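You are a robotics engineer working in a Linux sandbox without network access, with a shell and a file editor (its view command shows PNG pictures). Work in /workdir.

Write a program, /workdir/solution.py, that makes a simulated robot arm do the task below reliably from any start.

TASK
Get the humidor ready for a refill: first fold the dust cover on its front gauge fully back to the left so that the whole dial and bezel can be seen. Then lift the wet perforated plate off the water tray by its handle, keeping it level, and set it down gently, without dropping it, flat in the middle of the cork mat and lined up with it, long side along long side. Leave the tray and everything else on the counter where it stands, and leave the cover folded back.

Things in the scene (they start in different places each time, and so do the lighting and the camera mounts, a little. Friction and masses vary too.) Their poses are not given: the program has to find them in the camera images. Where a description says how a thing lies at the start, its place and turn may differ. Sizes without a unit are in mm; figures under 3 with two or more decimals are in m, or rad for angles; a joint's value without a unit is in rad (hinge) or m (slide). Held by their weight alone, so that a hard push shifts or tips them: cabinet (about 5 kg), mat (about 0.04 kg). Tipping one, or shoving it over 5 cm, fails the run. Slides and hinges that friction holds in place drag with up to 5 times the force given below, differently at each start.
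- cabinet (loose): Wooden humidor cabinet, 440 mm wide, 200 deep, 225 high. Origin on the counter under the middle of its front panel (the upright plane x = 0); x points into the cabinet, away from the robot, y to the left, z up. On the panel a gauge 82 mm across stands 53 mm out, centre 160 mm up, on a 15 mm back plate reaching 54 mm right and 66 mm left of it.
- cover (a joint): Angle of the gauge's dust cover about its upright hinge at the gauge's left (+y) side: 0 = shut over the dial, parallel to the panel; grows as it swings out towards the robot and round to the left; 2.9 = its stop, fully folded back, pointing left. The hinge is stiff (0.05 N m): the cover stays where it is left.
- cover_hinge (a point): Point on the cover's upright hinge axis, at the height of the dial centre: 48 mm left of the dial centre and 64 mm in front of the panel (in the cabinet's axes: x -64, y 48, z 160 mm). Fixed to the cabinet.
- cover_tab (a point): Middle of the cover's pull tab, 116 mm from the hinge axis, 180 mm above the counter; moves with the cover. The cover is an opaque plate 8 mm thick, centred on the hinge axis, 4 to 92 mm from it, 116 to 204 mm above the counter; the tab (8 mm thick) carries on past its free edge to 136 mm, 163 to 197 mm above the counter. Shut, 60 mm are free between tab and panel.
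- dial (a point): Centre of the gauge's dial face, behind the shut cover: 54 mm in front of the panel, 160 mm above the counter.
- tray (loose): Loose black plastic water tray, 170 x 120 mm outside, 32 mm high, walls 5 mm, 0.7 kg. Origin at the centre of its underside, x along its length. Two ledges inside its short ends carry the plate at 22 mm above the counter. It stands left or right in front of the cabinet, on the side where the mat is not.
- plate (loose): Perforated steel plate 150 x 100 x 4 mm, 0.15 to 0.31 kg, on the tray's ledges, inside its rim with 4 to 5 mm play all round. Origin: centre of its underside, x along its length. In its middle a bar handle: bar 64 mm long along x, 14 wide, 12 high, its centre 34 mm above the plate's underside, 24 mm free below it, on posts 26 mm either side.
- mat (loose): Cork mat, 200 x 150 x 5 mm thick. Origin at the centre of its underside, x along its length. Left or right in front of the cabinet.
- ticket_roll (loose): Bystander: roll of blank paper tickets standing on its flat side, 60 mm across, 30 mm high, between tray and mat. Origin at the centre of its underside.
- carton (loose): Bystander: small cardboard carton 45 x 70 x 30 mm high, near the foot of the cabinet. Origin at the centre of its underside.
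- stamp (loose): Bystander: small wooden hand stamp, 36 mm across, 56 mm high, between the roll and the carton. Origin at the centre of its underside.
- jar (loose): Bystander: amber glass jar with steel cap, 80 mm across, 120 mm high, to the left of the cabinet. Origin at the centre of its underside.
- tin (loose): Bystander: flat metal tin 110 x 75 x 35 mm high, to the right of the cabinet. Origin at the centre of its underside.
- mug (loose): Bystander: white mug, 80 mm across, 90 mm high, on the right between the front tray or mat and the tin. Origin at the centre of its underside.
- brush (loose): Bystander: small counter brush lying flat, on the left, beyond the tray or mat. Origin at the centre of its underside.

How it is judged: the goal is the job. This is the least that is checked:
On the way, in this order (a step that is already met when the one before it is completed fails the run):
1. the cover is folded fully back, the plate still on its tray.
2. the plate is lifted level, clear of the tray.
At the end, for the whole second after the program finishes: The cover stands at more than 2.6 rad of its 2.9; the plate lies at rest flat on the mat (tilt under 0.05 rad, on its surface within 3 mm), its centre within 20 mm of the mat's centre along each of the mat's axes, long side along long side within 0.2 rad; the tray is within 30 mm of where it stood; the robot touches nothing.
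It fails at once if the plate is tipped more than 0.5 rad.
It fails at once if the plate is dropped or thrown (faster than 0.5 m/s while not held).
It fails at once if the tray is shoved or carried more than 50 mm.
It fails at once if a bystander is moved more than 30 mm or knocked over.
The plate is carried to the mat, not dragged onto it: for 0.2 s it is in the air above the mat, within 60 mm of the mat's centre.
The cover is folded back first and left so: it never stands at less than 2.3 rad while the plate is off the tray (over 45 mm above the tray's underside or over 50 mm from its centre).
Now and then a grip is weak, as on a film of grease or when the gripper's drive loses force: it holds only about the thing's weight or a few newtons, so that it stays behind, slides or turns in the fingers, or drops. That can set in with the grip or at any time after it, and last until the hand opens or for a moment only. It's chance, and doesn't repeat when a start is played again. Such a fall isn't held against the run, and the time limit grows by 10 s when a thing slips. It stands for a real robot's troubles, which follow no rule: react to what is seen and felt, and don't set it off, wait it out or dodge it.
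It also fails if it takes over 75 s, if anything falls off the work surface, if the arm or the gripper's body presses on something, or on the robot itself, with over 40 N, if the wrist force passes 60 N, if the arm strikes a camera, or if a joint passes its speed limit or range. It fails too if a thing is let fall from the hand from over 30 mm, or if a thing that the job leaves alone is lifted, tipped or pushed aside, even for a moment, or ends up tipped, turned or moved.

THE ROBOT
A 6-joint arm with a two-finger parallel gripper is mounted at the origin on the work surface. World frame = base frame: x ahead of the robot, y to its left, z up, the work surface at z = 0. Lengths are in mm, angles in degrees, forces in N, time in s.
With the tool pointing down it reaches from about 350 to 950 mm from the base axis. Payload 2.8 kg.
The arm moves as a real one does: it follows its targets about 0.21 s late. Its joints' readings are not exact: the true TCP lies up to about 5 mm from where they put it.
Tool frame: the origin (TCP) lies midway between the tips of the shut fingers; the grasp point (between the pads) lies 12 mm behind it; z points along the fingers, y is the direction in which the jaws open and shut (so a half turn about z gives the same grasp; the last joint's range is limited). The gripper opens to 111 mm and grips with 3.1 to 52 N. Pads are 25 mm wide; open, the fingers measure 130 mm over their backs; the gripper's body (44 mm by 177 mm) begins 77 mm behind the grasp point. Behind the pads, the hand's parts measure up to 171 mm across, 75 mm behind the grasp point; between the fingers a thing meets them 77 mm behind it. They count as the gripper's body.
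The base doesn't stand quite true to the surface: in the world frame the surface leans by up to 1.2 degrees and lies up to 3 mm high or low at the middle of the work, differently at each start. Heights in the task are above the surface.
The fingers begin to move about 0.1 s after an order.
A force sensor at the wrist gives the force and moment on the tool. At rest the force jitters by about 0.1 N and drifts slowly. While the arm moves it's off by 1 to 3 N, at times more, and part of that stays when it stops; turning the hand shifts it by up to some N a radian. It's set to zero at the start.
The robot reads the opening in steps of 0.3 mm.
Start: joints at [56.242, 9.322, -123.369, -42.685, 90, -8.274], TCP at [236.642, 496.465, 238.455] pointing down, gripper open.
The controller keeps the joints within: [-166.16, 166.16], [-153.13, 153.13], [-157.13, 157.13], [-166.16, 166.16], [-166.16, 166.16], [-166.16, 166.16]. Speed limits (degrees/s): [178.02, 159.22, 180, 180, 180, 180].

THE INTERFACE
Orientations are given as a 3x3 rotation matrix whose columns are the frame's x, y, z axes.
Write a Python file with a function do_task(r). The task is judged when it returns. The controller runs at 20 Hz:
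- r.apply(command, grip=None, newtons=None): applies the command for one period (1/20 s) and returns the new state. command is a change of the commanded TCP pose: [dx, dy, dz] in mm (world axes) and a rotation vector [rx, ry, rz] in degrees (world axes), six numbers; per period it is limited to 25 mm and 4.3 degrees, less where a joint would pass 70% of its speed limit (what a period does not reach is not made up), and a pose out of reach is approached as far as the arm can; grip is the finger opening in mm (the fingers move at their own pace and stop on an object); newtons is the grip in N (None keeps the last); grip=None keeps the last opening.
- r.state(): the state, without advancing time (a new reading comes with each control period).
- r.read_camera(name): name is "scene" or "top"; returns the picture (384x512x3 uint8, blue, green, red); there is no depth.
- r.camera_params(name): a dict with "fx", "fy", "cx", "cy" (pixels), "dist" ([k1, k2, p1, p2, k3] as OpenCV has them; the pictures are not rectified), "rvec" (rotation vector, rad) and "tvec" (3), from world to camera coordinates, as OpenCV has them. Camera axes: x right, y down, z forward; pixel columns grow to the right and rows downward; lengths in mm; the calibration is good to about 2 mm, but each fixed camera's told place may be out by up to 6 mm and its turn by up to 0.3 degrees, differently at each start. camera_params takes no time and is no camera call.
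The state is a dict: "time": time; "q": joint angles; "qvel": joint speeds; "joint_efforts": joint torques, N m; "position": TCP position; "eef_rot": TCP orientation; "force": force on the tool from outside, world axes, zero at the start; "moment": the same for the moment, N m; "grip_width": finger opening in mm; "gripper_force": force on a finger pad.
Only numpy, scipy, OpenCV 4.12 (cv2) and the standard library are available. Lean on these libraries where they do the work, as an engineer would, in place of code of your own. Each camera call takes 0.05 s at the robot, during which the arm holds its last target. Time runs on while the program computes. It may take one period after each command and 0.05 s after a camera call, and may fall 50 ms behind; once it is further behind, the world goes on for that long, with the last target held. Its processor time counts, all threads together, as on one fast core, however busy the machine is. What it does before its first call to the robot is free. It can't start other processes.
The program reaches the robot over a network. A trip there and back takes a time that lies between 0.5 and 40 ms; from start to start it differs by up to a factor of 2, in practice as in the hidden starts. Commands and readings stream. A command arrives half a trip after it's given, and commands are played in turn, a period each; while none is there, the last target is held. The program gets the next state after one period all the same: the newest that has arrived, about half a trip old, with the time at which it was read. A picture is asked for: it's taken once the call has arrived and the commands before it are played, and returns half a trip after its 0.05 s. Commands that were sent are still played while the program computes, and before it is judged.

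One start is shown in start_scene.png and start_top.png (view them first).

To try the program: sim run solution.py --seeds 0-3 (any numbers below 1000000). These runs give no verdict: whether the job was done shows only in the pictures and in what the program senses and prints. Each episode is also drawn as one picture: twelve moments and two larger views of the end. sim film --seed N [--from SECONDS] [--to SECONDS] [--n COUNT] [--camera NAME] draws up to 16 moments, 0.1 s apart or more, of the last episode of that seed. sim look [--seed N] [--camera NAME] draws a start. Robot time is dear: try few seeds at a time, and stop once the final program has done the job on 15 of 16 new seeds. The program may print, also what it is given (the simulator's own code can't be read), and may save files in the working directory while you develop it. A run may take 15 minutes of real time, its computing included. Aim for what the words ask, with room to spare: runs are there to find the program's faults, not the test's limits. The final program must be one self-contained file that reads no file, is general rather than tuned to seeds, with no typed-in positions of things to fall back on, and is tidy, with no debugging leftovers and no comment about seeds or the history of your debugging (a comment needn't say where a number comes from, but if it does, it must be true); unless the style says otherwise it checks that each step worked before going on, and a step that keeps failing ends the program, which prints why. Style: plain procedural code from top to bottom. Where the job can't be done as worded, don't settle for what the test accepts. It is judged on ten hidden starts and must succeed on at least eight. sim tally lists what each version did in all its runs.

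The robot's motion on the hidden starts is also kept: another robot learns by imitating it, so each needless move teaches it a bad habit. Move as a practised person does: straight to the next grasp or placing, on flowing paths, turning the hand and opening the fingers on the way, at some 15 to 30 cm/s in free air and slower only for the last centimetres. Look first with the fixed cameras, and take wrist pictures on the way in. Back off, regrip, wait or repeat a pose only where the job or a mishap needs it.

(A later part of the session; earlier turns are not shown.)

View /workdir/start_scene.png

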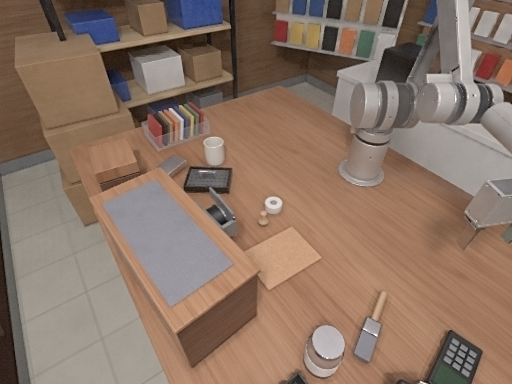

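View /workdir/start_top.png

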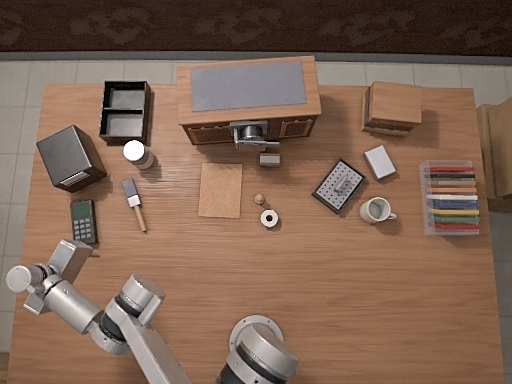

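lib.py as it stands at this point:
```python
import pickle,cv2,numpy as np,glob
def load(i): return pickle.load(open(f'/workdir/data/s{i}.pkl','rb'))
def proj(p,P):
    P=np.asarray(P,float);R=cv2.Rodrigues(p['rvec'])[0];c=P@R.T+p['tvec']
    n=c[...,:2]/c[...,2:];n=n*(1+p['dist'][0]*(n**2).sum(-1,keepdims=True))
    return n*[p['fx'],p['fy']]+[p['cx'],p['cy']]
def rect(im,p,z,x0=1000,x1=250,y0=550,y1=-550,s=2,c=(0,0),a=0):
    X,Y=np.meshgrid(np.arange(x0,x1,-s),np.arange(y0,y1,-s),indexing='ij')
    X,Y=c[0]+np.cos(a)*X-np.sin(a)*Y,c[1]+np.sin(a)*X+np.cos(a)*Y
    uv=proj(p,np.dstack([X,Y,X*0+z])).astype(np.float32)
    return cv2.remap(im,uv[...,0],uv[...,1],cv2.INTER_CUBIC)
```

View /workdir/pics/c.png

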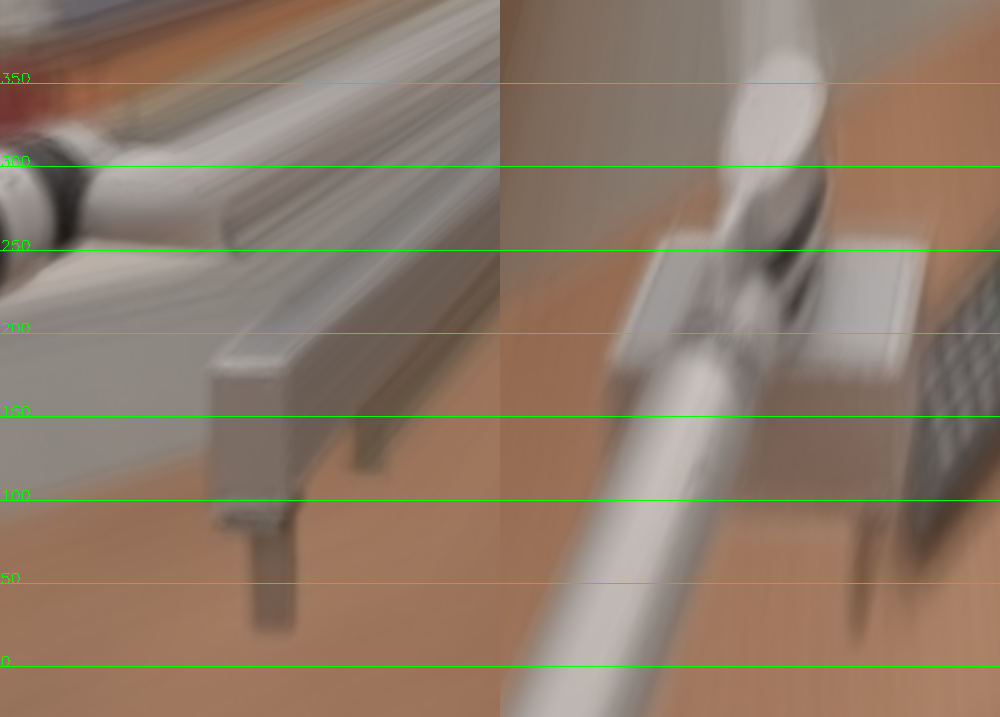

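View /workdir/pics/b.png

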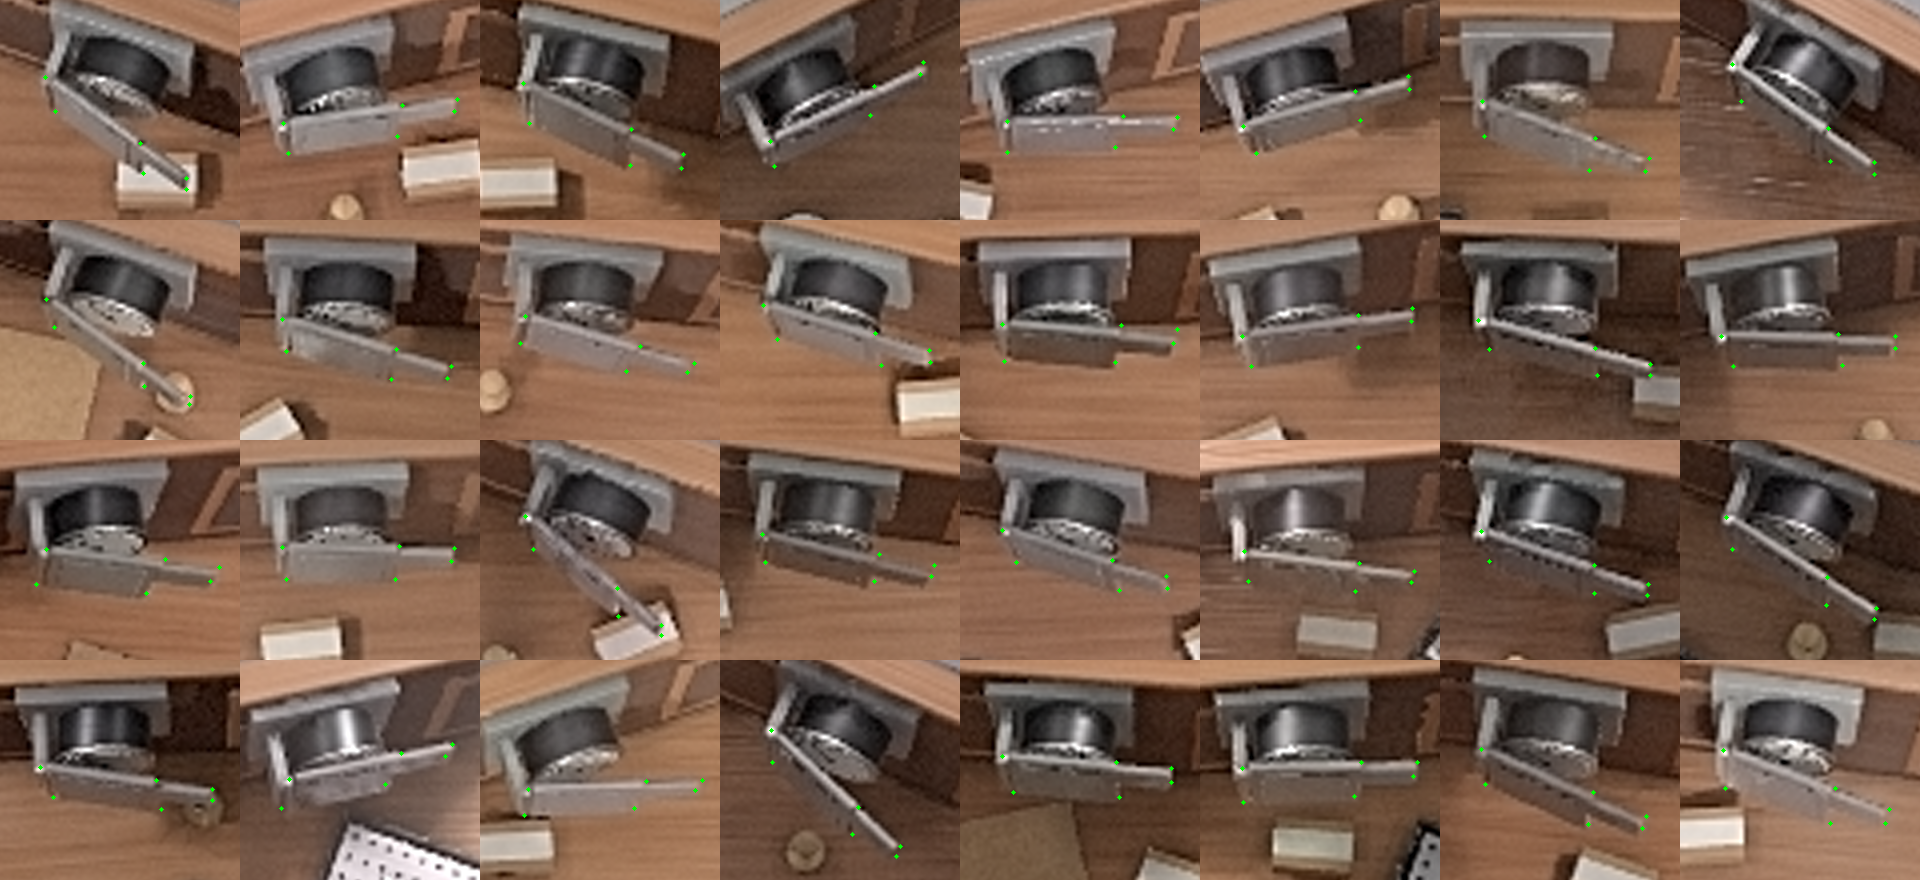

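```bash
cd /workdir; cat > solution.py <<'E'
"""Fold the humidor's gauge cover back, then move the perforated plate from its tray to the cork mat.

Lengths are in mm, angles in rad, forces in N.
A thing's pose is (x, y, yaw). The surface is (height, slope along x, slope along y).
A hand pose is (x, y, z, heading, lean) of the grasp point; lean turns the hand about its jaw axis.
"""
import itertools

import cv2
import numpy as np
from scipy.ndimage import gaussian_filter1d
from scipy.optimize import least_squares
from scipy.spatial.transform import Rotation

# Rectangles that the cameras look for: size along x, size along y, height of the upper face.
INLAY = (149.0, 359.0, 226.0)  # the grey panel on top of the cabinet
PLATE = (150.0, 100.0, 26.0)
TRAY = (170.0, 120.0, 32.0)
MAT = (200.0, 150.0, 5.0)
INLAY_DEPTH = 112.0  # from the front panel to the inlay's centre
HINGE = np.array([-64.0, 48.0])
TAB_RADIUS = 116.0
COVER_STOP = 2.9
BAR_WIDTH, BAR_LENGTH = 14.0, 64.0
BAR_HEIGHT = 34.0  # bar centre above the plate's underside
PLATE_THICKNESS = 4.0

WORK_MIDDLE = np.array([600.0, 0.0])
CELL = 4.0  # grid of the coarse search
# Expected errors: place and turn of each camera, then height and slopes of the surface.
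PRIOR = np.array(([3.0] * 3 + [0.002] * 3) * 2 + [2.0, 0.01, 0.01])

PERIOD = 0.05
TIP = 12.0  # finger tips beyond the grasp point
SPEED, ACCELERATION = 280.0, 700.0
TURN_LEVER = 220.0  # mm of path that a turn of one rad counts for
CREEP = 14.0  # speed when feeling for a contact
CLEARANCE = 20.0
CARRY_HEIGHT = 78.0  # plate's underside: over the small bystanders, under the gauge
JAW_PLAY = 32.0
GRIP_FORCE = 40.0
UP = np.array([0.0, 0.0, 1.0, 0.0, 0.0])


class TaskFailed(Exception):
    """A step could not be done; the message says why."""


# ---------------------------------------------------------------- geometry

def unit(angle):
    return np.stack([np.cos(angle), np.sin(angle)], axis=-1)


def wrap(angle, period=2 * np.pi):
    return (angle + period / 2) % period - period / 2


def turn(angle):
    return np.array([[np.cos(angle), -np.sin(angle)], [np.sin(angle), np.cos(angle)]])


def to_world(pose, xy):
    return np.asarray(xy) @ turn(pose[2]).T + pose[:2]


def to_local(pose, xy):
    return (np.asarray(xy) - pose[:2]) @ turn(pose[2])


def above(surface, xy, height):
    """World points at a height over the surface."""
    z = height + surface[0] + (xy - WORK_MIDDLE) @ surface[1:]
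    return np.concatenate([xy, np.asarray(z)[..., None]], axis=-1)


def cabinet_pose(inlay):
    return np.r_[to_world(inlay, [-INLAY_DEPTH, 0.0]), inlay[2]]


def cover_point(cabinet, angle, radius):
    return to_world(cabinet, HINGE + radius * unit(-np.pi / 2 - angle))


def hand_rotation(pose):
    pose = np.asarray(pose)
    angles = np.stack([pose[..., 3], pose[..., 4], np.full(pose.shape[:-1], np.pi)], axis=-1)
    return Rotation.from_euler("ZYX", angles).as_matrix()


# ---------------------------------------------------------------- vision

def read_calibration(r, name):
    params = r.camera_params(name)
    rotation = cv2.Rodrigues(np.asarray(params["rvec"], float))[0]
    return dict(params, R=rotation, eye=-rotation.T @ np.asarray(params["tvec"], float))


def project(cam, points):
    local = (points - cam["eye"]) @ cam["R"].T
    ideal = local[..., :2] / local[..., 2:]
    bent = ideal * (1 + cam["dist"][0] * (ideal ** 2).sum(-1, keepdims=True))
    return bent * [cam["fx"], cam["fy"]] + [cam["cx"], cam["cy"]]


def sample(image, pixels):
    return cv2.remap(image, pixels.astype(np.float32), None, cv2.INTER_LINEAR, borderMode=cv2.BORDER_REPLICATE)


def read_cues(r, name):
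    """Take a picture and turn it into maps of how grey, light, steel-like and cork-like each pixel is."""
    colour = r.read_camera(name).astype(np.float32) + 1
    saturation = 1 - colour[..., 0] / colour[..., 2]
    grey = np.clip(1 - saturation / 0.45, 0, 1)
    light = colour.mean(-1) / np.median(colour.mean(-1))
    blue, green, red = cv2.split(cv2.GaussianBlur(colour, (0, 0), 0.8))
    hue = (green - blue) / np.maximum(red - blue, 8)
    wood_hue = np.median(hue[saturation > 0.35])
    cork = np.clip((hue - wood_hue) / 0.1, -0.5, 1.5) * (red - blue > 0.3 * red)
    return {"grey": grey, "light": light, "steel": grey * np.minimum(light, 1), "cork": cork}


def side_contrast(view, shape, band=3):
    """For a rectangle centred on each cell: the inner minus the outer mean along each of its sides."""
    sides = []
    for axis in (0, 1):
        length = int(shape[1 - axis] / CELL) | 1
        mean = cv2.blur(view, (band, length) if axis else (length, band))
        inner = round(shape[axis] / CELL / 2 - band / 2)
        for sign in (1, -1):
            sides.append(np.roll(mean, sign * inner, axis) - np.roll(mean, sign * (inner + band), axis))
    return np.array(sides)


def find_rectangle(name, cam, layers, centre, reach, max_yaw, least_score):
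    """Coarse pose of a thing whose (cue, shape) layers stand out from their surround on all four sides."""
    half = reach + 200
    cells = np.arange(-half, half, CELL)
    grid = np.stack(np.meshgrid(cells, cells, indexing="ij"), axis=-1)
    views = [sample(cue, project(cam, above(np.zeros(3), grid + centre, shape[2]))) for cue, shape in layers]
    allowed = np.linalg.norm(grid, axis=-1) < reach
    best_score, best_pose = least_score, None
    for yaw in np.arange(-max_yaw, max_yaw, np.radians(3)):
        warp = cv2.getRotationMatrix2D((half / CELL, half / CELL), -np.degrees(yaw), 1)
        score = 0
        for view, (_, shape) in zip(views, layers):
            sides = side_contrast(cv2.warpAffine(view, warp, view.shape), shape)
            score = score + allowed * (sides.mean(0) + sides.min(0)) / 2
        index = np.unravel_index(score.argmax(), score.shape)
        if score[index] > best_score:
            best_score, best_pose = score[index], np.r_[to_world(np.r_[centre, yaw], grid[index]), yaw]
    if best_pose is None:
        raise TaskFailed(f"the {name} is not to be seen")
    return best_pose


def find_edges(cam, cue, surface, pose, shape, span):
    """World points where the cue drops across a rectangle's outline, and the outline's normals there."""
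    normals = np.repeat([[1.0, 0.0], [0.0, 1.0], [-1.0, 0.0], [0.0, -1.0]], 12, axis=0)
    tangents = normals[:, ::-1]
    outline = (normals / 2 + tangents * np.tile(np.linspace(-0.42, 0.42, 12), 4)[:, None]) * shape[:2]
    steps = np.arange(-span, span + 0.1, 0.5)
    xy = (outline[:, None, None] + normals[:, None, None] * steps[:, None, None]
          + tangents[:, None, None] * np.linspace(-4, 4, 5)[:, None])
    pixels = project(cam, above(surface, to_world(pose, xy), shape[2]))
    profile = sample(cue, pixels.reshape(len(outline), -1, 2)).reshape(xy.shape[:3]).mean(-1)
    drop = -gaussian_filter1d(profile, 3.0, axis=1, order=1, mode="nearest")
    strength = drop.max(1)
    weight = np.maximum(drop - 0.6 * strength[:, None], 0) * (abs(steps - steps[drop.argmax(1), None]) < 4)
    offset = weight @ steps / (weight.sum(1) + 1e-9)
    good = (strength > 0.4 * np.median(strength)) & (abs(offset) < span - 1.5)
    points = above(surface, to_world(pose, outline + normals * offset[:, None]), shape[2])
    return points[good], normals[good]


def edge_misses(pose, shape, xy, normals):
    """Distances of edge points from a rectangle's sides, softened so that outliers count little."""
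    return np.arcsinh((to_local(pose, xy) * normals).sum(1) - abs(normals) @ shape[:2] / 2)


def hidden_by_cabinet(cam, points, cabinet):
    rays = points[:, None] + (cam["eye"] - points)[:, None] * np.linspace(0, 0.4, 60)[:, None]
    x, y = np.moveaxis(to_local(cabinet, rays[..., :2]), -1, 0)
    box = (x > -10) & (x < 230) & (abs(y) < 240)
    gauge = (x > -130) & (x < 0) & (abs(y) < 95) & (rays[..., 2] > 100)
    return ((box | gauge) & (rays[..., 2] < 235)).any(1)


def fuse_views(cams, cues, coarse):
    """Fit the inlay, plate and mat to their edges in both pictures, along with the cameras and the surface."""
    things = (("grey", INLAY, 1.5), ("light", PLATE, 1.5), ("cork", MAT, 3.0))

    def unpack(x):
        errors = x[:15] * PRIOR
        moved = [dict(cam, eye=cam["eye"] + error[:3], R=cam["R"] @ cv2.Rodrigues(error[3:])[0])
                 for cam, error in zip(cams, (errors[:6], errors[6:12]))]
        return moved, errors[12:], coarse + x[15:].reshape(3, 3) * [1, 1, 0.01]

    def residuals(x, marks):
        moved, surface, poses = unpack(x)
        misses = [x[:15]]
        for view, thing, rays, normals in marks:
            _, shape, noise = things[thing]
            eye, rays = moved[view]["eye"], rays @ moved[view]["R"]
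            depth = (above(surface, eye[:2], shape[2])[2] - eye[2]) / (rays[:, 2] - rays[:, :2] @ surface[1:])
            xy = eye[:2] + rays[:, :2] * depth[:, None]
            misses.append(edge_misses(poses[thing], shape, xy, normals) / (noise * (1 + view)))
        return np.concatenate(misses)

    x = np.zeros(24)
    for spans in ((8, 20), (8, 9), (6, 6)):
        moved, surface, poses = unpack(x)
        marks = []
        for (view, cam), (thing, (cue, shape, _)) in itertools.product(enumerate(moved), enumerate(things)):
            if shape is PLATE and spans[view] > 10:
                continue  # so wide a search would catch the plate's holes
            points, normals = find_edges(cam, cues[view][cue], surface, poses[thing], shape, spans[view])
            if view and shape is not INLAY:
                seen = ~hidden_by_cabinet(cam, points, cabinet_pose(poses[0]))
                points, normals = points[seen], normals[seen]
            marks.append((view, thing, (points - cam["eye"]) @ cam["R"].T, normals))
        x = least_squares(residuals, x, args=(marks,), ftol=1e-3, max_nfev=15).x
    return unpack(x)


def find_cover(world, cues, max_angle):
    """The cover angle at which its face is grey and its tab stands out best in the top picture."""
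    face = list(itertools.product(range(40, 90, 8), (125, 150, 175, 200)))
    tab = list(itertools.product(range(94, 135, 4), (167, 180, 195)))
    radii, heights = np.array(face + tab, float).T
    angles = np.arange(0, max_angle, 0.02)
    grey = []
    for shift in (0, -0.17, 0.17):
        xy = cover_point(world["cabinet"], angles[:, None] + shift, radii[:, None])
        grey.append(sample(cues["grey"], project(world["top"], above(world["surface"], xy, heights))))
    contrast = grey[0] - (grey[1] + grey[2]) / 2
    score = np.minimum(grey[0], 0.7).mean(1) + np.quantile(contrast[:, len(face):], 0.3, axis=1)
    return angles[score.argmax()]


def survey(r):
    """Locate everything that the job needs with the two fixed cameras."""
    cams = [read_calibration(r, name) for name in ("top", "scene")]
    cues = [read_cues(r, name) for name in ("top", "scene")]
    top, seen = cams[0], cues[0]
    inlay = find_rectangle("cabinet", top, [(seen["grey"], INLAY)], WORK_MIDDLE + [160, 0], 260, 0.8, 0.1)
    front = to_world(cabinet_pose(inlay), [-180.0, 0.0])
    plate = find_rectangle("plate", top, [(seen["light"], PLATE), (seen["grey"], TRAY)], front, 560, np.pi / 2, 0.3)
    mat = find_rectangle("mat", top, [(seen["cork"], MAT)], front, 560, np.pi / 2, 0.04)
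    cams, surface, (inlay, plate, mat) = fuse_views(cams, cues, np.array([inlay, plate, mat]))
    world = {"top": cams[0], "surface": surface, "cabinet": cabinet_pose(inlay), "plate": plate, "mat": mat}
    world["cover"] = find_cover(world, seen, 1.0)
    return world


def find_fallen_plate(r, world, near):
    """Pose of the plate, on or off its tray, close to where it was last held."""
    cam, steel = world["top"], read_cues(r, "top")["steel"]
    pose = find_rectangle("plate", cam, [(steel, PLATE)], near, 160, np.pi / 2, 0.15)
    points, normals = find_edges(cam, steel, world["surface"], pose, PLATE, 8)
    return least_squares(edge_misses, pose, args=(PLATE, points[:, :2], normals), x_scale=[1, 1, 0.01]).x


# ---------------------------------------------------------------- planning

def box_points(half_x, half_y, z_from, z_to):
    """Points spread over the four upright faces of a box."""
    xs, ys, zs = (np.linspace(a, b, int((b - a) / 14) + 2)
                  for a, b in ((-half_x, half_x), (-half_y, half_y), (z_from, z_to)))
    return np.array([p for p in itertools.product(xs, ys, zs) if abs(p[0]) == half_x or abs(p[1]) == half_y])


HAND_POINTS = np.vstack([box_points(22, 88.5, -170, -75), box_points(33, 33, -240, -170)])
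FINGER_POINTS = box_points(12.5, 30, -75, TIP)


def clearance(world, poses):
    """Distance of the hand from the cabinet, its gauge and the folded cover, for each hand pose."""
    points = poses[:, None, :3] + np.vstack([HAND_POINTS, FINGER_POINTS]) @ hand_rotation(poses).transpose(0, 2, 1)
    cabinet = world["cabinet"]
    cover = np.r_[to_world(cabinet, HINGE), cabinet[2] - np.pi / 2 - COVER_STOP]
    boxes = ((cabinet, (-4, -226, 0), (220, 226, 226)), (cabinet, (-15, -54, 106), (0, 66, 214)),
             (cabinet, (-54, -41, 116), (0, 54, 204)), (cover, (-6, -5, 116), (92, 5, 204)),
             (cover, (92, -4, 163), (136, 4, 197)))
    height = points[..., 2:] - above(world["surface"], cabinet[:2], 0)[2]
    nearest = np.full(len(poses), np.inf)
    for frame, low, high in boxes:
        local = np.concatenate([to_local(frame, points[..., :2]), height], axis=-1)
        outside = np.maximum(low - local, local - high)
        distance = np.linalg.norm(np.maximum(outside, 0), axis=-1) + np.minimum(outside.max(-1), 0)
        nearest = np.minimum(nearest, distance.min(1))
    return nearest


def within_reach(pose):
    """Whether the wrist stays far enough from the base and its last joint well within range."""
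    wrist = pose[:2] + 300 * np.sin(pose[4]) * unit(pose[3])
    radius = np.linalg.norm(wrist)
    last_joint = np.arctan2(wrist[1], wrist[0]) - np.arctan2(79, radius) - pose[3]
    return radius > min(340, np.linalg.norm(pose[:2]) - 1) and abs(last_joint) < np.radians(150)


def choose_grasp(world, heading_now):
    """Hand poses for picking and placing, and the width to grip.

    The plain choice is an upright hand across the bar. Close to the cover the hand leans away from it
    or takes the bar by its ends.
    """
    plate, mat, surface = world["plate"], world["mat"], world["surface"]
    pick_at = above(surface, plate[:2], PLATE[2] - PLATE_THICKNESS + BAR_HEIGHT - 2)
    place_at = above(surface, mat[:2], MAT[2] + BAR_HEIGHT - 2)
    to_mat = wrap(mat[2] - plate[2], np.pi)
    column = np.outer((0, 35, 70), UP)
    options = []
    for quarter, lean, swing in itertools.product(range(4), np.radians((0, 15, -15, 30, -30)),
                                                  (to_mat, to_mat - np.copysign(np.pi, to_mat))):
        heading = wrap(plate[2] + quarter * np.pi / 2)
        pick, place = np.r_[pick_at, heading, lean], np.r_[place_at, heading + swing, lean]
        if within_reach(pick) and within_reach(place):
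            effort = abs(heading - heading_now) + abs(swing) + 4 * abs(lean) + 2 * (quarter % 2)
            options.append((effort, pick, place, BAR_LENGTH if quarter % 2 else BAR_WIDTH))
    best_cost, best_room, best = np.inf, 0, None
    for effort, pick, place, width in sorted(options, key=lambda option: option[0]):
        if effort > best_cost:
            break
        room = clearance(world, np.vstack([pick + column, place + column])).min()
        cost = effort + 0.6 * max(CLEARANCE - room, 0)
        if cost < best_cost:
            best_cost, best_room, best = cost, room, (pick, place, width)
    if best_room <= 0:
        raise TaskFailed("the hand has no room to take the plate or to set it down")
    return best


def rounded(corners, radii):
    """Dense path along a chain of hand poses, its inner corners rounded off over the given lengths."""
    t = np.linspace(0, 1, 20)[:, None]
    pieces, start = [], corners[0]
    for before, corner, after, radius in zip(corners, corners[1:], corners[2:], radii):
        entry, leave = (corner + (end - corner) * radius / max(np.linalg.norm((end - corner)[:3]), radius)
                        for end in (before, after))
        pieces += [start + (entry - start) * t, (1 - t) ** 2 * entry + 2 * t * (1 - t) * corner + t ** 2 * leave]
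        start = leave
    return np.vstack(pieces + [start + (corners[-1] - start) * t])


def transfer(world, start, leave, arrive, goal):
    """Path from start by way of leave and arrive to goal, bowed away from the cabinet as far as needed."""
    away = np.r_[-unit(world["cabinet"][2]), 0, 0, 0]
    span = np.linalg.norm((arrive - leave)[:3])
    blends = [min(0.55 * np.linalg.norm(leg[:3]), span / 4) for leg in (leave - start, goal - arrive)]
    wanted = min(1.5 * CLEARANCE, clearance(world, np.array([leave, arrive, goal])).min() - 3)
    best_room, best = -np.inf, None
    for bow in (0, 40, 80, 130, 190):
        middle = (leave + arrive) / 2 + bow * away
        path = rounded([start, leave, middle, arrive, goal], (blends[0], span / 2 - max(blends), blends[1]))
        room = clearance(world, path[40:120:4]).min()
        if room > best_room:
            best_room, best = room, path
        if room >= wanted:
            break
    return best


def timed(path, limits=SPEED, end_speed=0.0):
    """One pose per period along a path, within speed limits and with gentle acceleration."""
    scaled = path * [1, 1, 1, TURN_LEVER, TURN_LEVER]
    length = np.r_[0, np.cumsum(np.linalg.norm(np.diff(scaled, axis=0), axis=1))]
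    s, ds = np.linspace(0, length[-1], int(length[-1]) + 3, retstep=True)
    even = np.column_stack([np.interp(s, length, column) for column in path.T])
    bend = np.linalg.norm(np.gradient(np.gradient(even[:, :3], ds, axis=0), ds, axis=0), axis=1)
    speed = np.minimum(np.interp(s, length, np.broadcast_to(limits, length.shape)),
                       np.sqrt(ACCELERATION / (gaussian_filter1d(bend, 4) + 1e-9)))
    speed[0], speed[-1] = 0, end_speed
    speed = np.sqrt((speed ** 2 + 2 * ACCELERATION * abs(s[:, None] - s)).min(1))
    times = np.r_[0, np.cumsum(2 * ds / (speed[:-1] + speed[1:]))]
    ticks = np.linspace(0, times[-1], int(times[-1] / PERIOD) + 2)[1:]
    return np.column_stack([np.interp(ticks, times, column) for column in even.T])


# ---------------------------------------------------------------- motion

def start_arm(r):
    """The commanded pose, and the latest reading."""
    state = r.state()
    axes = state["eef_rot"]
    pose = np.r_[state["position"] - TIP * axes[:, 2], np.arctan2(axes[1, 0], axes[0, 0]), 0]
    return {"r": r, "state": state, "pose": pose, "tcp": state["position"], "axes": axes}


def step(arm, pose, grip=None, newtons=None):
    """Command a hand pose for one period."""
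    axes = hand_rotation(pose)
    tcp = pose[:3] + TIP * axes[:, 2]
    spin = Rotation.from_matrix(axes @ arm["axes"].T).as_rotvec(degrees=True)
    state = arm["r"].apply(np.r_[tcp - arm["tcp"], spin], grip=grip, newtons=newtons)
    arm.update(state=state, pose=pose, tcp=tcp, axes=axes)
    return state


def grasp_point(arm):
    return arm["state"]["position"] - TIP * arm["state"]["eef_rot"][:, 2]


def lag(arm):
    return np.linalg.norm(arm["tcp"] - arm["state"]["position"])


def follow(arm, poses, grip=None):
    """Move through free air; a hard contact ends the program."""
    for pose in poses:
        if np.linalg.norm(step(arm, pose, grip)["force"]) > 25:
            step(arm, np.r_[grasp_point(arm), pose[3:]])
            raise TaskFailed("the hand ran into something")


def settle(arm):
    for _ in range(10):
        if lag(arm) < 1.5:
            break
        step(arm, arm["pose"])


def creep(arm, direction, distance, newtons):
    """Go on slowly until something pushes back; returns whether it did, with the command at the contact."""
    move = np.r_[direction, 0, 0] * CREEP * PERIOD
    pushes = []
    for _ in range(int(distance / (CREEP * PERIOD))):
        push = -step(arm, arm["pose"] + move)["force"] @ direction
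        if lag(arm) < 7 or pushes or push > 8:
            pushes.append(push)
            if push - min(pushes[-10:]) > newtons or push > 12:
                ahead = (arm["pose"][:3] - grasp_point(arm)) @ direction
                step(arm, arm["pose"] - ahead * np.r_[direction, 0, 0])
                return True
    return False


def step_aside(arm, world, spot):
    """Take the hand out of the top camera's view of a spot."""
    start = arm["pose"]
    aside = np.array([430, spot[1] + np.copysign(210, spot[1]), 270, 0, 0])
    aside[3] = np.clip(start[3], *(np.arctan2(aside[1], aside[0]) + np.array([-2.2, 2.2])))
    raised = np.r_[start[:2], max(start[2] + 60, 170), start[3:]]
    follow(arm, timed(rounded([start, raised, aside], (45,))))
    settle(arm)


# ---------------------------------------------------------------- steps of the job

def fold_cover(arm, world):
    """Hook the shut fingers behind the tab and sweep it round; returns whether the stop was felt."""
    cabinet = world["cabinet"]
    finger_lead = 18.4 / TAB_RADIUS  # from the fingers' centre to the middle of the tab that they touch
    angles = np.linspace(world["cover"] - 0.28, COVER_STOP - finger_lead - 12 / TAB_RADIUS, 60)
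    points = above(world["surface"], cover_point(cabinet, angles, TAB_RADIUS), 172 + TIP)
    arc = np.column_stack([points, np.full(len(angles), cabinet[2]), np.zeros(len(angles))])
    way_in = rounded([arm["pose"], arc[0] + 75 * UP, arc[0], arc[2]], (35, 11))
    path = np.vstack([way_in, arc[3:]])
    limits = np.r_[np.full(40, SPEED), np.full(len(way_in) - 40, 150), np.full(len(arc) - 3, 200)]
    follow(arm, timed(path, limits, CREEP), grip=0)
    return creep(arm, np.r_[unit(cabinet[2] + np.pi - COVER_STOP), 0], 30, 2.5)


def reach_handle(arm, world, leave, pick, width):
    """Go to the pick pose, opening the fingers once the hand is under way."""
    start = arm["pose"]
    poses = timed(transfer(world, start, start + leave, pick + 70 * UP, pick))
    follow(arm, poses[:10])
    follow(arm, poses[10:], grip=width + JAW_PLAY)


def close_on_handle(arm, width):
    """Close the fingers, centring the hand on the bar if one finger meets it early; returns whether it is held."""
    settle(arm)
    jaw_axis = arm["axes"][:, 1]
    rest = step(arm, arm["pose"])["force"]
    for opening in np.arange(width + JAW_PLAY, width - 8, -2.5):
        state = step(arm, arm["pose"], grip=opening, newtons=10)
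        side_force, gap = (state["force"] - rest) @ jaw_axis, (state["grip_width"] - width) / 2
        if gap < 2:
            break
        if abs(side_force) > 0.6:
            shift = np.r_[np.copysign(gap, side_force) * jaw_axis, 0, 0]
            for pose in arm["pose"] + np.outer((0.5, 1, 1, 1), shift):
                step(arm, pose, grip=state["grip_width"])
            break
    for _ in range(14):
        before = arm["state"]["grip_width"]
        state = step(arm, arm["pose"], grip=0, newtons=GRIP_FORCE)
        if state["gripper_force"] > GRIP_FORCE / 2 and abs(state["grip_width"] - before) < 0.5:
            break
    return abs(arm["state"]["grip_width"] - width) < 4


def holding(arm, width):
    return arm["state"]["grip_width"] > width - 4


def carry(arm, world, place, width):
    """Lift the plate and take it, level, to just over the mat; returns whether it is still held."""
    start, hover = arm["pose"], place + 9 * UP
    leave, arrive = (np.r_[above(world["surface"], pose[:2], CARRY_HEIGHT + BAR_HEIGHT), pose[3:]]
                     for pose in (start, place))
    path = transfer(world, start, leave, arrive, hover)
    limits = np.r_[np.full(20, 80), np.full(len(path) - 20, 250)]
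    for pose in timed(path, limits, CREEP):
        follow(arm, [pose])
        if not holding(arm, width):
            return False
    return True


def set_down(arm, place, width):
    """Lower the plate until the mat bears it and let go; returns whether it arrived at the mat's height."""
    touched = creep(arm, -UP[:3], 30, 3.0)
    seated = touched and holding(arm, width) and abs(grasp_point(arm)[2] - place[2]) < 10
    for _ in range(8):
        if step(arm, arm["pose"], grip=width + JAW_PLAY)["grip_width"] > width + 8:
            break
    return seated


def lies_on_mat(plate, mat):
    return abs(to_local(mat, plate[:2])).max() < 10 and abs(wrap(plate[2] - mat[2], np.pi)) < 0.1


def do_task(r):
    try:
        world = survey(r)
        arm = start_arm(r)

        if not fold_cover(arm, world):
            raise TaskFailed("the cover's stop was not felt")

        leave = np.r_[-35 * unit(world["cabinet"][2]), 0, 0, 0]
        pick, place, width = choose_grasp(world, arm["pose"][3])
        reach_handle(arm, world, leave, pick, width)
        if not (close_on_handle(arm, width) and carry(arm, world, place, width) and set_down(arm, place, width)):
            raise TaskFailed("lost")
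        follow(arm, timed(np.array([arm["pose"], arm["pose"] + 70 * UP])))
        settle(arm)
        print("Done: the cover is folded back and the plate lies on the mat.")
    except TaskFailed as reason:
        print(f"Stopped: {reason}.")
E
cat > t_off.py <<'E'
import time,sys
from lib import load
import solution as S, numpy as np
class R:
    def __init__(s,d): s.d=d
    def read_camera(s,n): return s.d[n]
    def camera_params(s,n): return s.d[n+'_p']
import pickle
res=pickle.load(open('res.pkl','rb'))
for i in range(32):
    t=time.process_time();w=S.survey(R(load(i)));t1=time.process_time()
    pick,place,wd=S.choose_grasp(w,w['cabinet'][2]);t2=time.process_time()
    c=w['cabinet'];st=np.r_[S.cover_point(c,2.74,116),184,c[2],0]
    p1=S.transfer(w,st,st+np.r_[-35*S.unit(c[2]),0,0,0],pick+70*S.UP,pick);q=S.timed(p1);t3=time.process_time()
    p2=S.transfer(w,pick,np.r_[pick[:2],112,pick[3:]],np.r_[place[:2],112,place[3:]],place)
    print(i,'cov %.2f'%w['cover'],'dif',np.abs(np.array([w['cabinet'],w['plate'],w['mat']])-res[i][:3]).max().round(1),wd,np.degrees([pick[3],place[3],pick[4]]).round(),'room',S.clearance(w,np.array([pick,place])).round(),S.clearance(w,p1[30:]).min().round(),S.clearance(w,p2).min().round(),'rmin',np.hypot(*p1[:,:2].T).min().round(),np.hypot(*p2[:,:2].T).min().round(),'t',np.round([t1-t,t2-t1,t3-t2],2))
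E
python3 t_off.py
```

```text
0 cov 0.28 dif 0.0 14.0 [-63.  14.   0.] room [ 63. 194.] 3.0 23.0 rmin 451.0 350.0 t [0.75 0.   0.03]
1 cov 0.10 dif 0.1 14.0 [75. -7.  0.] room [ 92. 132.] 29.0 19.0 rmin 492.0 413.0 t [0.72 0.   0.01]
2 cov 0.18 dif 0.0 14.0 [-49.  -2.   0.] room [ 60. 124.] 31.0 50.0 rmin 546.0 515.0 t [0.75 0.   0.01]
3 cov 0.00 dif 0.2 14.0 [ 4. -2.  0.] room [184. 111.] 29.0 48.0 rmin 407.0 360.0 t [0.74 0.   0.01]
4 cov 0.20 dif 0.0 14.0 [-23.  -3.   0.] room [174. 129.] 28.0 67.0 rmin 515.0 453.0 t [0.68 0.   0.01]
5 cov 0.00 dif 0.1 14.0 [68. -3.  0.] room [108. 104.] 28.0 86.0 rmin 479.0 427.0 t [0.64 0.   0.01]
6 cov 0.32 dif 0.0 64.0 [-5. 70.  0.] room [34. 85.] 29.0 34.0 rmin 555.0 541.0 t [0.69 0.01 0.01]
7 cov 0.08 dif 0.1 14.0 [ 38. -10.   0.] room [139.  94.] 33.0 89.0 rmin 472.0 419.0 t [0.69 0.   0.01]
8 cov 0.26 dif 0.0 14.0 [  7. -13.   0.] room [73. 37.] 27.0 37.0 rmin 469.0 463.0 t [0.66 0.   0.01]
9 cov 0.22 dif 0.1 14.0 [ 55. -20.   0.] room [143. 105.] 32.0 105.0 rmin 468.0 435.0 t [0.69 0.   0.01]
10 cov 0.16 dif 0.1 14.0 [-56.   3.   0.] room [148. 112.] 28.0 49.0 rmin 454.0 423.0 t [0.73 0.   0.01]
11 cov 0.02 dif 0.1 14.0 [-89.   6.   0.] room [ 94. 183.] 11.0 30.0 rmin 460.0 399.0 t [0.86 0.   0.04]
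12 cov 0.04 dif 0.1 14.0 [-63. -16.   0.] room [145. 127.] 32.0 102.0 rmin 435.0 425.0 t [0.77 0.   0.01]
13 cov 0.00 dif 0.0 14.0 [-63. -17.   0.] room [150. 165.] 28.0 94.0 rmin 507.0 427.0 t [0.71 0.   0.01]
14 cov 0.20 dif 0.1 14.0 [79.  6. 15.] room [21. 27.] 14.0 -9.0 rmin 543.0 490.0 t [0.71 0.01 0.03]
15 cov 0.16 dif 0.1 14.0 [-58.   2.   0.] room [201. 100.] 28.0 92.0 rmin 472.0 423.0 t [0.7  0.   0.01]
16 cov 0.18 dif 0.0 14.0 [ 75. -14.   0.] room [81. 77.] 29.0 39.0 rmin 502.0 419.0 t [0.67 0.   0.01]
17 cov 0.04 dif 0.1 14.0 [-51. -18.   0.] room [ 94. 293.] 30.0 66.0 rmin 518.0 392.0 t [0.67 0.   0.01]
18 cov 0.30 dif 0.1 14.0 [-46.  17.   0.] room [246. 111.] 32.0 111.0 rmin 438.0 386.0 t [0.67 0.   0.01]
19 cov 0.04 dif 0.0 14.0 [-4. -3.  0.] room [ 82. 182.] 30.0 81.0 rmin 513.0 407.0 t [0.67 0.   0.01]
20 cov 0.10 dif 0.1 14.0 [ -98. -188.    0.] room [ 28. 298.] 28.0 28.0 rmin 558.0 392.0 t [0.71 0.   0.01]
21 cov 0.20 dif 0.0 14.0 [55. 19.  0.] room [54. 67.] 27.0 54.0 rmin 554.0 509.0 t [0.71 0.   0.01]
22 cov 0.14 dif 0.1 14.0 [ 51.  -1. -15.] room [ 28. 126.] 28.0 28.0 rmin 516.0 461.0 t [0.69 0.01 0.01]
23 cov 0.20 dif 0.0 14.0 [-32. -18.   0.] room [ 73. 139.] 30.0 73.0 rmin 468.0 417.0 t [0.67 0.   0.01]
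24 cov 0.16 dif 0.0 14.0 [-48.  18.   0.] room [ 70. 111.] 27.0 58.0 rmin 492.0 427.0 t [0.66 0.   0.01]
25 cov 0.00 dif 1031.9 14.0 [-111.  -88.    0.] room [ 44. 356.] 30.0 44.0 rmin 427.0 572.0 t [0.68 0.01 0.03]
26 cov 0.26 dif 0.1 14.0 [-51.  17.   0.] room [145. 298.] 27.0 44.0 rmin 435.0 379.0 t [0.71 0.   0.01]
27 cov 0.30 dif 0.1 14.0 [-56.  14.   0.] room [ 76. 157.] 28.0 38.0 rmin 587.0 429.0 t [0.68 0.   0.01]
28 cov 0.00 dif 0.1 14.0 [35. 13.  0.] room [165.  40.] 27.0 40.0 rmin 541.0 541.0 t [0.67 0.   0.01]
29 cov 0.02 dif 0.1 14.0 [-22.  20.   0.] room [55. 54.] 27.0 54.0 rmin 544.0 515.0 t [0.67 0.   0.01]
30 cov 0.22 dif 0.1 14.0 [-33.  16.   0.] room [29. 59.] 27.0 29.0 rmin 529.0 517.0 t [0.67 0.   0.01]
31 cov 0.20 dif 0.1 14.0 [-3.  8.  0.] room [144.  95.] 31.0 95.0 rmin 499.0 469.0 t [0.64 0.   0.01]
```

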